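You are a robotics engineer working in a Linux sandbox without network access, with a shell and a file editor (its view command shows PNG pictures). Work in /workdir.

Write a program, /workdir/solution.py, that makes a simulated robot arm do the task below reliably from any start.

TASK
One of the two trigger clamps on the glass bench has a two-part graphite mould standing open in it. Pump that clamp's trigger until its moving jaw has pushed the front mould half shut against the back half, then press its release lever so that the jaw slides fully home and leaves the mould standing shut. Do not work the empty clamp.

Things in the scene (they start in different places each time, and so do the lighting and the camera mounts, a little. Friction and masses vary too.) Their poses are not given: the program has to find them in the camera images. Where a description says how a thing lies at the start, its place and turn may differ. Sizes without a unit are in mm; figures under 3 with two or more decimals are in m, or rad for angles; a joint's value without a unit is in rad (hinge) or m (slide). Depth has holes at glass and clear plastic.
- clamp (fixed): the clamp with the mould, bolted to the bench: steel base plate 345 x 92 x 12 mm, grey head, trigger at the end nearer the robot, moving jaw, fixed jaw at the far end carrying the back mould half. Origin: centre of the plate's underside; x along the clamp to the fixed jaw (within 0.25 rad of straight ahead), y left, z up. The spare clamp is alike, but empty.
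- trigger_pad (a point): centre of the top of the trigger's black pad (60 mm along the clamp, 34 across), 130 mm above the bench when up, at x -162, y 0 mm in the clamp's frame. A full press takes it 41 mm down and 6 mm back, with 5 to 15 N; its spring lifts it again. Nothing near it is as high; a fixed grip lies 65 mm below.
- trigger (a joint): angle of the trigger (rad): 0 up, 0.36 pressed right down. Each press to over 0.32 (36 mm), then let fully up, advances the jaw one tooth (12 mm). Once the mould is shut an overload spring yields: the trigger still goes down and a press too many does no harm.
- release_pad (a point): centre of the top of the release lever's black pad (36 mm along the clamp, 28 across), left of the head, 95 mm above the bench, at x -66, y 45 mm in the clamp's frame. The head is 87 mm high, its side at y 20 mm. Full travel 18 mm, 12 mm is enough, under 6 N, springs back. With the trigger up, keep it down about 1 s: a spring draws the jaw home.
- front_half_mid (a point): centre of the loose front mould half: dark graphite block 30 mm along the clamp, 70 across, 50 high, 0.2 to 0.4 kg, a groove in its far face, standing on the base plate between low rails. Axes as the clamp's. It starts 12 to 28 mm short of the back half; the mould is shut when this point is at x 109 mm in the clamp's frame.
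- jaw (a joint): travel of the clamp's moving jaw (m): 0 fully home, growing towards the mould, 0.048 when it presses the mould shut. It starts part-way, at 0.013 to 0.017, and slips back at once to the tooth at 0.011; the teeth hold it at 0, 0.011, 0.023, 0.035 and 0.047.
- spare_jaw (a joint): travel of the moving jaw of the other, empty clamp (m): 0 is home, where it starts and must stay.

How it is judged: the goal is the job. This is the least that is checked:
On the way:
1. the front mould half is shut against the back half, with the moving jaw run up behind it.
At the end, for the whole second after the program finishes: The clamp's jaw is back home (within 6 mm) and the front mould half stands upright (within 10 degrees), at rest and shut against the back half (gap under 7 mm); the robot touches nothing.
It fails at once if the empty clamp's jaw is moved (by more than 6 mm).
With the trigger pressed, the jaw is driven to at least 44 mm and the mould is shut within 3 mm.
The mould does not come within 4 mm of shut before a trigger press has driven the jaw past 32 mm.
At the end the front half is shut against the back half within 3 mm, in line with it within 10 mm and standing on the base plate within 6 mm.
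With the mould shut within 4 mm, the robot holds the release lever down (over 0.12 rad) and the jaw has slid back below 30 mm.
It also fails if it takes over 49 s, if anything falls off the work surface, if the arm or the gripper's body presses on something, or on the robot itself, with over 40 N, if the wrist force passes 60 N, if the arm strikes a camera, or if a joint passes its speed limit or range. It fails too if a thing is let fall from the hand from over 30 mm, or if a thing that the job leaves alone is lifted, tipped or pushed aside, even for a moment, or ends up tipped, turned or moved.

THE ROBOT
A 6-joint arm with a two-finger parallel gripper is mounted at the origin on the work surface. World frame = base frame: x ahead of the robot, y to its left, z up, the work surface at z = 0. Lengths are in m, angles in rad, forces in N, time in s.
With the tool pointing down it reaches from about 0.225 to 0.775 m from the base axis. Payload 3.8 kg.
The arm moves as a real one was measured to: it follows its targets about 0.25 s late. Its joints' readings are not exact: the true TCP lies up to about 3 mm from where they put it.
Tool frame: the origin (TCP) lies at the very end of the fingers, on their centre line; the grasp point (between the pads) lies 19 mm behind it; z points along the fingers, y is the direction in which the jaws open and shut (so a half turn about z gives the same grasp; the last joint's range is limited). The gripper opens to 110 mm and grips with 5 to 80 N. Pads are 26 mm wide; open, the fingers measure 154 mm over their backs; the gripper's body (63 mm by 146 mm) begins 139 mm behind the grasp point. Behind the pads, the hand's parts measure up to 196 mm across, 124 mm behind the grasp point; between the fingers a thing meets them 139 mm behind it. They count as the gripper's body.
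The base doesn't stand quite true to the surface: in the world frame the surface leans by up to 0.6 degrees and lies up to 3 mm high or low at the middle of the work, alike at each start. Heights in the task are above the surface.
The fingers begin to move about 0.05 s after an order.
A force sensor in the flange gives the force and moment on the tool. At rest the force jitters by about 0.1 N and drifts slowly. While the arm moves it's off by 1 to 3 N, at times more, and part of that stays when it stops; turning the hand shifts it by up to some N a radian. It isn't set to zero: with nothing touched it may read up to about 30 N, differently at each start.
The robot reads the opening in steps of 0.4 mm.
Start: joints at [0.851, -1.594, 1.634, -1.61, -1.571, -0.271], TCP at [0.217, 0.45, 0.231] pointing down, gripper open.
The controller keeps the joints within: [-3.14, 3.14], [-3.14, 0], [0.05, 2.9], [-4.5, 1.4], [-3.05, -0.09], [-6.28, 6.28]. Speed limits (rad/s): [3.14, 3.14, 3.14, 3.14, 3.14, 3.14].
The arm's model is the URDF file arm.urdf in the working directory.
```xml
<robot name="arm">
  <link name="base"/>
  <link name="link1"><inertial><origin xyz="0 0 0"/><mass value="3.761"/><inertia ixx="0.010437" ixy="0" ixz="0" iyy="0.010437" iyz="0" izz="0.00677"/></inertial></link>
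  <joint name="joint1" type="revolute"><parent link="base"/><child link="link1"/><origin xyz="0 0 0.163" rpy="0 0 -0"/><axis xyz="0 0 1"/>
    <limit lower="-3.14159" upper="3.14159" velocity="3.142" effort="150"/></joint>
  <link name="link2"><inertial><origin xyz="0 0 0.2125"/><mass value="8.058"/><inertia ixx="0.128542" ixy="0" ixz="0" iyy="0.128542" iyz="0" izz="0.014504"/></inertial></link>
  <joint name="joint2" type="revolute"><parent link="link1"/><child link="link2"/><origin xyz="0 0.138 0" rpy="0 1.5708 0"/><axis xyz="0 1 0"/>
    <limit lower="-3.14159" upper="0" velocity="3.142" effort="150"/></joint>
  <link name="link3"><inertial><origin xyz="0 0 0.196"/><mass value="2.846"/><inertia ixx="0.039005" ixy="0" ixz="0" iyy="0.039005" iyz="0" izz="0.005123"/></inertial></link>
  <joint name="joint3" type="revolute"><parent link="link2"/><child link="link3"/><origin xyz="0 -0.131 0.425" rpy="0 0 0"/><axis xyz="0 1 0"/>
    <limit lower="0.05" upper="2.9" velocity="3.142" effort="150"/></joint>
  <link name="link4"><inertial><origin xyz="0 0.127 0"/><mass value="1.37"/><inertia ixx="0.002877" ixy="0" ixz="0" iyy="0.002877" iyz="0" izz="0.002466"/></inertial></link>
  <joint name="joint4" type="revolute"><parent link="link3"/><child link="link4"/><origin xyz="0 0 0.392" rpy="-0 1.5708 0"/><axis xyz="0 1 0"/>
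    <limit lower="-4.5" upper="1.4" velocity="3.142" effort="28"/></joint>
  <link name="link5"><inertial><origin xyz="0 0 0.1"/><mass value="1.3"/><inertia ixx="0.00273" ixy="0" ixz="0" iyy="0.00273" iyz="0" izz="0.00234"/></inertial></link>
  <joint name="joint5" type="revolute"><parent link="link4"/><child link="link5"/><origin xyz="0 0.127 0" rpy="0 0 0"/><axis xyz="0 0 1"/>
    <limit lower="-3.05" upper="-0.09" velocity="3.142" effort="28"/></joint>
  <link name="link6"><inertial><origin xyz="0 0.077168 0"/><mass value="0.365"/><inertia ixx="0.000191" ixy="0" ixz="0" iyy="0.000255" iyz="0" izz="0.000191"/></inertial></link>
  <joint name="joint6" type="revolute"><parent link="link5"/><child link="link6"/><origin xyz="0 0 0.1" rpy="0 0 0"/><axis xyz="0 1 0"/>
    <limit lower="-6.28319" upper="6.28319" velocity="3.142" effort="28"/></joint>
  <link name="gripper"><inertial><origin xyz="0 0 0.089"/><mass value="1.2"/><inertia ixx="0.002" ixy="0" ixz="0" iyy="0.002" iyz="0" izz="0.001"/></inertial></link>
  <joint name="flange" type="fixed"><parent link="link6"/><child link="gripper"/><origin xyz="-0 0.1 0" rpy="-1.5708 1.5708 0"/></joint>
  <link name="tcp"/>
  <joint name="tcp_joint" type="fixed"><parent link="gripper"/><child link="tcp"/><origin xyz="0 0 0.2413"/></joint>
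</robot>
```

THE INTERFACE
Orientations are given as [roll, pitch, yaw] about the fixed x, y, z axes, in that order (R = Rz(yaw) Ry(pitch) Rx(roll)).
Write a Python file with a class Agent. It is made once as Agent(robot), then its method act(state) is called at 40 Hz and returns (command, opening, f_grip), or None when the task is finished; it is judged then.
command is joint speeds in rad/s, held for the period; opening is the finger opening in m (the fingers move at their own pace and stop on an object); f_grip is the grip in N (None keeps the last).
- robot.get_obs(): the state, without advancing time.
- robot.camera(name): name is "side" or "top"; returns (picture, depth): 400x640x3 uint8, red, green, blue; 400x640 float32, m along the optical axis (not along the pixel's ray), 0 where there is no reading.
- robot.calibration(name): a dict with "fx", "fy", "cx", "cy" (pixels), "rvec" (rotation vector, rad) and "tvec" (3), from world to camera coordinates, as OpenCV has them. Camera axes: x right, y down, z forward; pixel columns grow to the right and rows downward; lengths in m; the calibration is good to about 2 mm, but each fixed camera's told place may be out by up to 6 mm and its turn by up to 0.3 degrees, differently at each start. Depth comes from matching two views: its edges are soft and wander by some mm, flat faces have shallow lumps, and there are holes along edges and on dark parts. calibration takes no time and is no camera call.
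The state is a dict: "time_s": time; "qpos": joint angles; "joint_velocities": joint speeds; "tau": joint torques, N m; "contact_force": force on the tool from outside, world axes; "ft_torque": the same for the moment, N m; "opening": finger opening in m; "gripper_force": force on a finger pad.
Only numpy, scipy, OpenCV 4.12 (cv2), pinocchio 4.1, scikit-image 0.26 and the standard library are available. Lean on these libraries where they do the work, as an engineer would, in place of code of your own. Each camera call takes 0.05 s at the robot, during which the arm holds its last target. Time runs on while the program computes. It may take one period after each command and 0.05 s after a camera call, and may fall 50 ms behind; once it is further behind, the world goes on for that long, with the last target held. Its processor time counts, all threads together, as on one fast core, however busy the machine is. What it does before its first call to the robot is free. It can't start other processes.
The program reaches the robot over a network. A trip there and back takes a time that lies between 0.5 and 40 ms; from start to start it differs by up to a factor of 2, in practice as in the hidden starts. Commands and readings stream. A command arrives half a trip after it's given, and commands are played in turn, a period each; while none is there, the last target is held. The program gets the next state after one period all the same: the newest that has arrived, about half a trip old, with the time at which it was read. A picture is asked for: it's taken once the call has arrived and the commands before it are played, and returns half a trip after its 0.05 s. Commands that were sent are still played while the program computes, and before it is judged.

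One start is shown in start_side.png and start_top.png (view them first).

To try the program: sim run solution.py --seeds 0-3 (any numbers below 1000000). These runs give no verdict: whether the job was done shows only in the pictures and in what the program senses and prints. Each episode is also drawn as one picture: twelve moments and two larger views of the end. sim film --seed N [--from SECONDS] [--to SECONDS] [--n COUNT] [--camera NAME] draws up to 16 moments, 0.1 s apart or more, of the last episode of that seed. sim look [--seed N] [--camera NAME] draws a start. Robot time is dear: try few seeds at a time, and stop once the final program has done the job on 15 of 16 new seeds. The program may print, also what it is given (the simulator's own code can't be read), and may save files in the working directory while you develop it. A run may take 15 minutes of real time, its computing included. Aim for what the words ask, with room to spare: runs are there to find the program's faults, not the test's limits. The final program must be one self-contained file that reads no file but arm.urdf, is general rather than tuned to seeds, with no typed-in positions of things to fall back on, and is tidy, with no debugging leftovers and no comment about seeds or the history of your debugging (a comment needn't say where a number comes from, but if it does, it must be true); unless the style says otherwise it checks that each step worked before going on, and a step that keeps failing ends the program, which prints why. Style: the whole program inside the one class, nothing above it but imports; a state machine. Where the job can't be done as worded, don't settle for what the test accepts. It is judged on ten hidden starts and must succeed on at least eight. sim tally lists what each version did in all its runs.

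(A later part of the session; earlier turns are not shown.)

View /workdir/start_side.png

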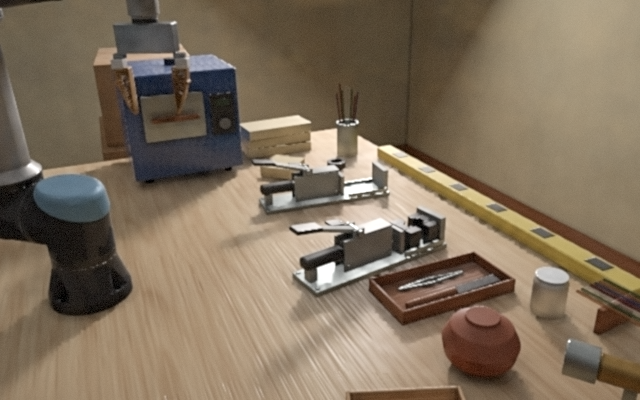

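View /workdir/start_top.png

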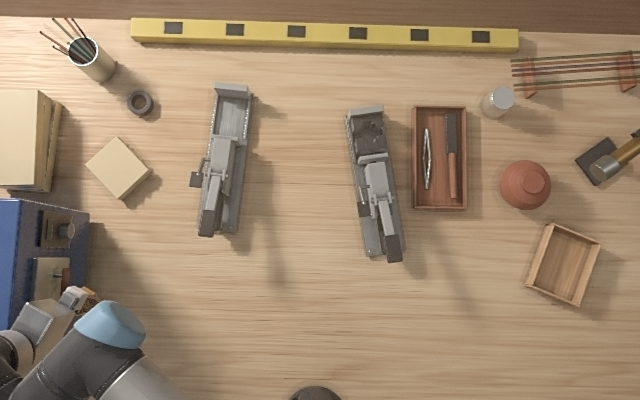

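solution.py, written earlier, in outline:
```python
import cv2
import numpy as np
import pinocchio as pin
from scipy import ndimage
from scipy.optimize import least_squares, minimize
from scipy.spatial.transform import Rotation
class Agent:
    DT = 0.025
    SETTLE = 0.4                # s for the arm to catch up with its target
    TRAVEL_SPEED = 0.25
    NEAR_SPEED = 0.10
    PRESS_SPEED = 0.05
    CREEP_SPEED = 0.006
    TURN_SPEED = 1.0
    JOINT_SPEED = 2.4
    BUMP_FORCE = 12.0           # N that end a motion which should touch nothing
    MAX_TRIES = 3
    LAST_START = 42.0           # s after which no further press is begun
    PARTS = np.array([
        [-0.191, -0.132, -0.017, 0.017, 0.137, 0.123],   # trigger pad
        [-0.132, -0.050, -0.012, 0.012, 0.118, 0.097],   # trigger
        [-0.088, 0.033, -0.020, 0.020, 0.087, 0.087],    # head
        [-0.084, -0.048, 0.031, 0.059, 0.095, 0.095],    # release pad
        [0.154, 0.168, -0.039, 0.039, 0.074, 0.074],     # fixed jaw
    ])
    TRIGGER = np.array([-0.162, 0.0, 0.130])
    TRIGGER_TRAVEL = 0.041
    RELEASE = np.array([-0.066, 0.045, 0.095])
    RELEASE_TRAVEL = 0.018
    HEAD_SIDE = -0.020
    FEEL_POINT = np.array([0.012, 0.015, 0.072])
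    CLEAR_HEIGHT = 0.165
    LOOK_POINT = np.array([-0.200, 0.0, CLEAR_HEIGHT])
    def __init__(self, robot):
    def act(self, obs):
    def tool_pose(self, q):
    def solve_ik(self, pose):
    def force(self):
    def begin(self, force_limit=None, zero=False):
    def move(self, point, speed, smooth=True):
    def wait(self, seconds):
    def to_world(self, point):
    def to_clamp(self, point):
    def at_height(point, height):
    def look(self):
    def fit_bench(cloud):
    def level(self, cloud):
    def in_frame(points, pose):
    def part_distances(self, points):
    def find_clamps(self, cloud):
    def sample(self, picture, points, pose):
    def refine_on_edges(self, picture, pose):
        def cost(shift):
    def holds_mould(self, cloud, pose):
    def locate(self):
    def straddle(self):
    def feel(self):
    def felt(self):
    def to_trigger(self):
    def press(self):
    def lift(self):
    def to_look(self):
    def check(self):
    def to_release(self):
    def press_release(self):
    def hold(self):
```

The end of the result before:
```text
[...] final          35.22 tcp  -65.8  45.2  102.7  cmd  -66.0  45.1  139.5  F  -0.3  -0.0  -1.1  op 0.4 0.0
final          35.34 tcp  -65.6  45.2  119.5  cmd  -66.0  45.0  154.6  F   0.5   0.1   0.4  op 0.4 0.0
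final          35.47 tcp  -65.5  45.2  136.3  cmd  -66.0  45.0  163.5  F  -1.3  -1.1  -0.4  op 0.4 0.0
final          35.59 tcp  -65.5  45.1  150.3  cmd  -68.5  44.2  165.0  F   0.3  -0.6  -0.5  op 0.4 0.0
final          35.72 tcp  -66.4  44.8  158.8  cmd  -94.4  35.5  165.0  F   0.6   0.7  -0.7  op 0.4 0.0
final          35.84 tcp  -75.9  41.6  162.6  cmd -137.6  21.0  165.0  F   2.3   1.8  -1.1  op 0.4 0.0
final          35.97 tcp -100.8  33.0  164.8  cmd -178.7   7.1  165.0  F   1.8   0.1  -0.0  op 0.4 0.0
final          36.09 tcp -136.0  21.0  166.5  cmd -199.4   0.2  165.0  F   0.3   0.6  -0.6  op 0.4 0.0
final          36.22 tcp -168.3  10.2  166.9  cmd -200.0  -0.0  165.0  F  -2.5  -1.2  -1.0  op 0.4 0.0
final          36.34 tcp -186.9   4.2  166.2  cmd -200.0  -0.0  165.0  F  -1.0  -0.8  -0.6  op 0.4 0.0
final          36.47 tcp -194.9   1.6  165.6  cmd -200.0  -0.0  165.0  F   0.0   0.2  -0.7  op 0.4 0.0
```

View /workdir/pics/film_7_0.png

```bash
cd /workdir; cat > looks.py <<'E'
import pickle,glob,sys,numpy as np,cv2
from solution import Agent
class R:
    def __init__(s,c): s.c=c
    def calibration(s,n): return s.c
def load(f):
    d=pickle.load(open(f,'rb'));a=Agent(R(d['cal']));a.bench=d['bench'];a.seen_pose=d['pose'];return d,a
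if __name__=='__main__':
  rows=[]
  for f in sys.argv[1:]:
    d,a=load(f);row=[]
    for t,n,g,c in d['looks']:
        X,Y=np.meshgrid(np.arange(0,.18,.0005),np.arange(.045,-.045,-.0005));P=np.c_[X.ravel(),Y.ravel(),np.full(X.size,.064)]
        im=np.vstack([a.sample(g,p,d['pose']) for p in np.array_split(P,4)])
        im=(np.exp(im)-10).reshape(*X.shape,3)[...,::-1].clip(0,255).astype('u1')
        pr=np.full((200,360,3),255,'u1')
        for x in range(0,180,20): cv2.line(pr,(2*x,0),(2*x,200),(190,190,190));cv2.putText(pr,str(x),(2*x,10),0,.3,(0,0,0))
        L=a.in_frame(a.level(c).reshape(-1,3),d['pose']);L=L[(abs(L[:,1])<.03)&(L[:,0]>0)&(L[:,0]<.18)]
        for x,y,z in L: cv2.circle(pr,(int(x*2000),int(199-z*2000)),1,(255,0,0) if abs(y)<.016 else (0,0,255))
        row.append(np.vstack([im,pr]))
    rows.append(np.hstack(row))
  w=max(r.shape[1] for r in rows)
  cv2.imwrite('a.png',np.vstack([np.pad(r,((0,0),(0,w-r.shape[1]),(0,0))) for r in rows]))
E
python looks.py logs/*
```

View /workdir/a.png

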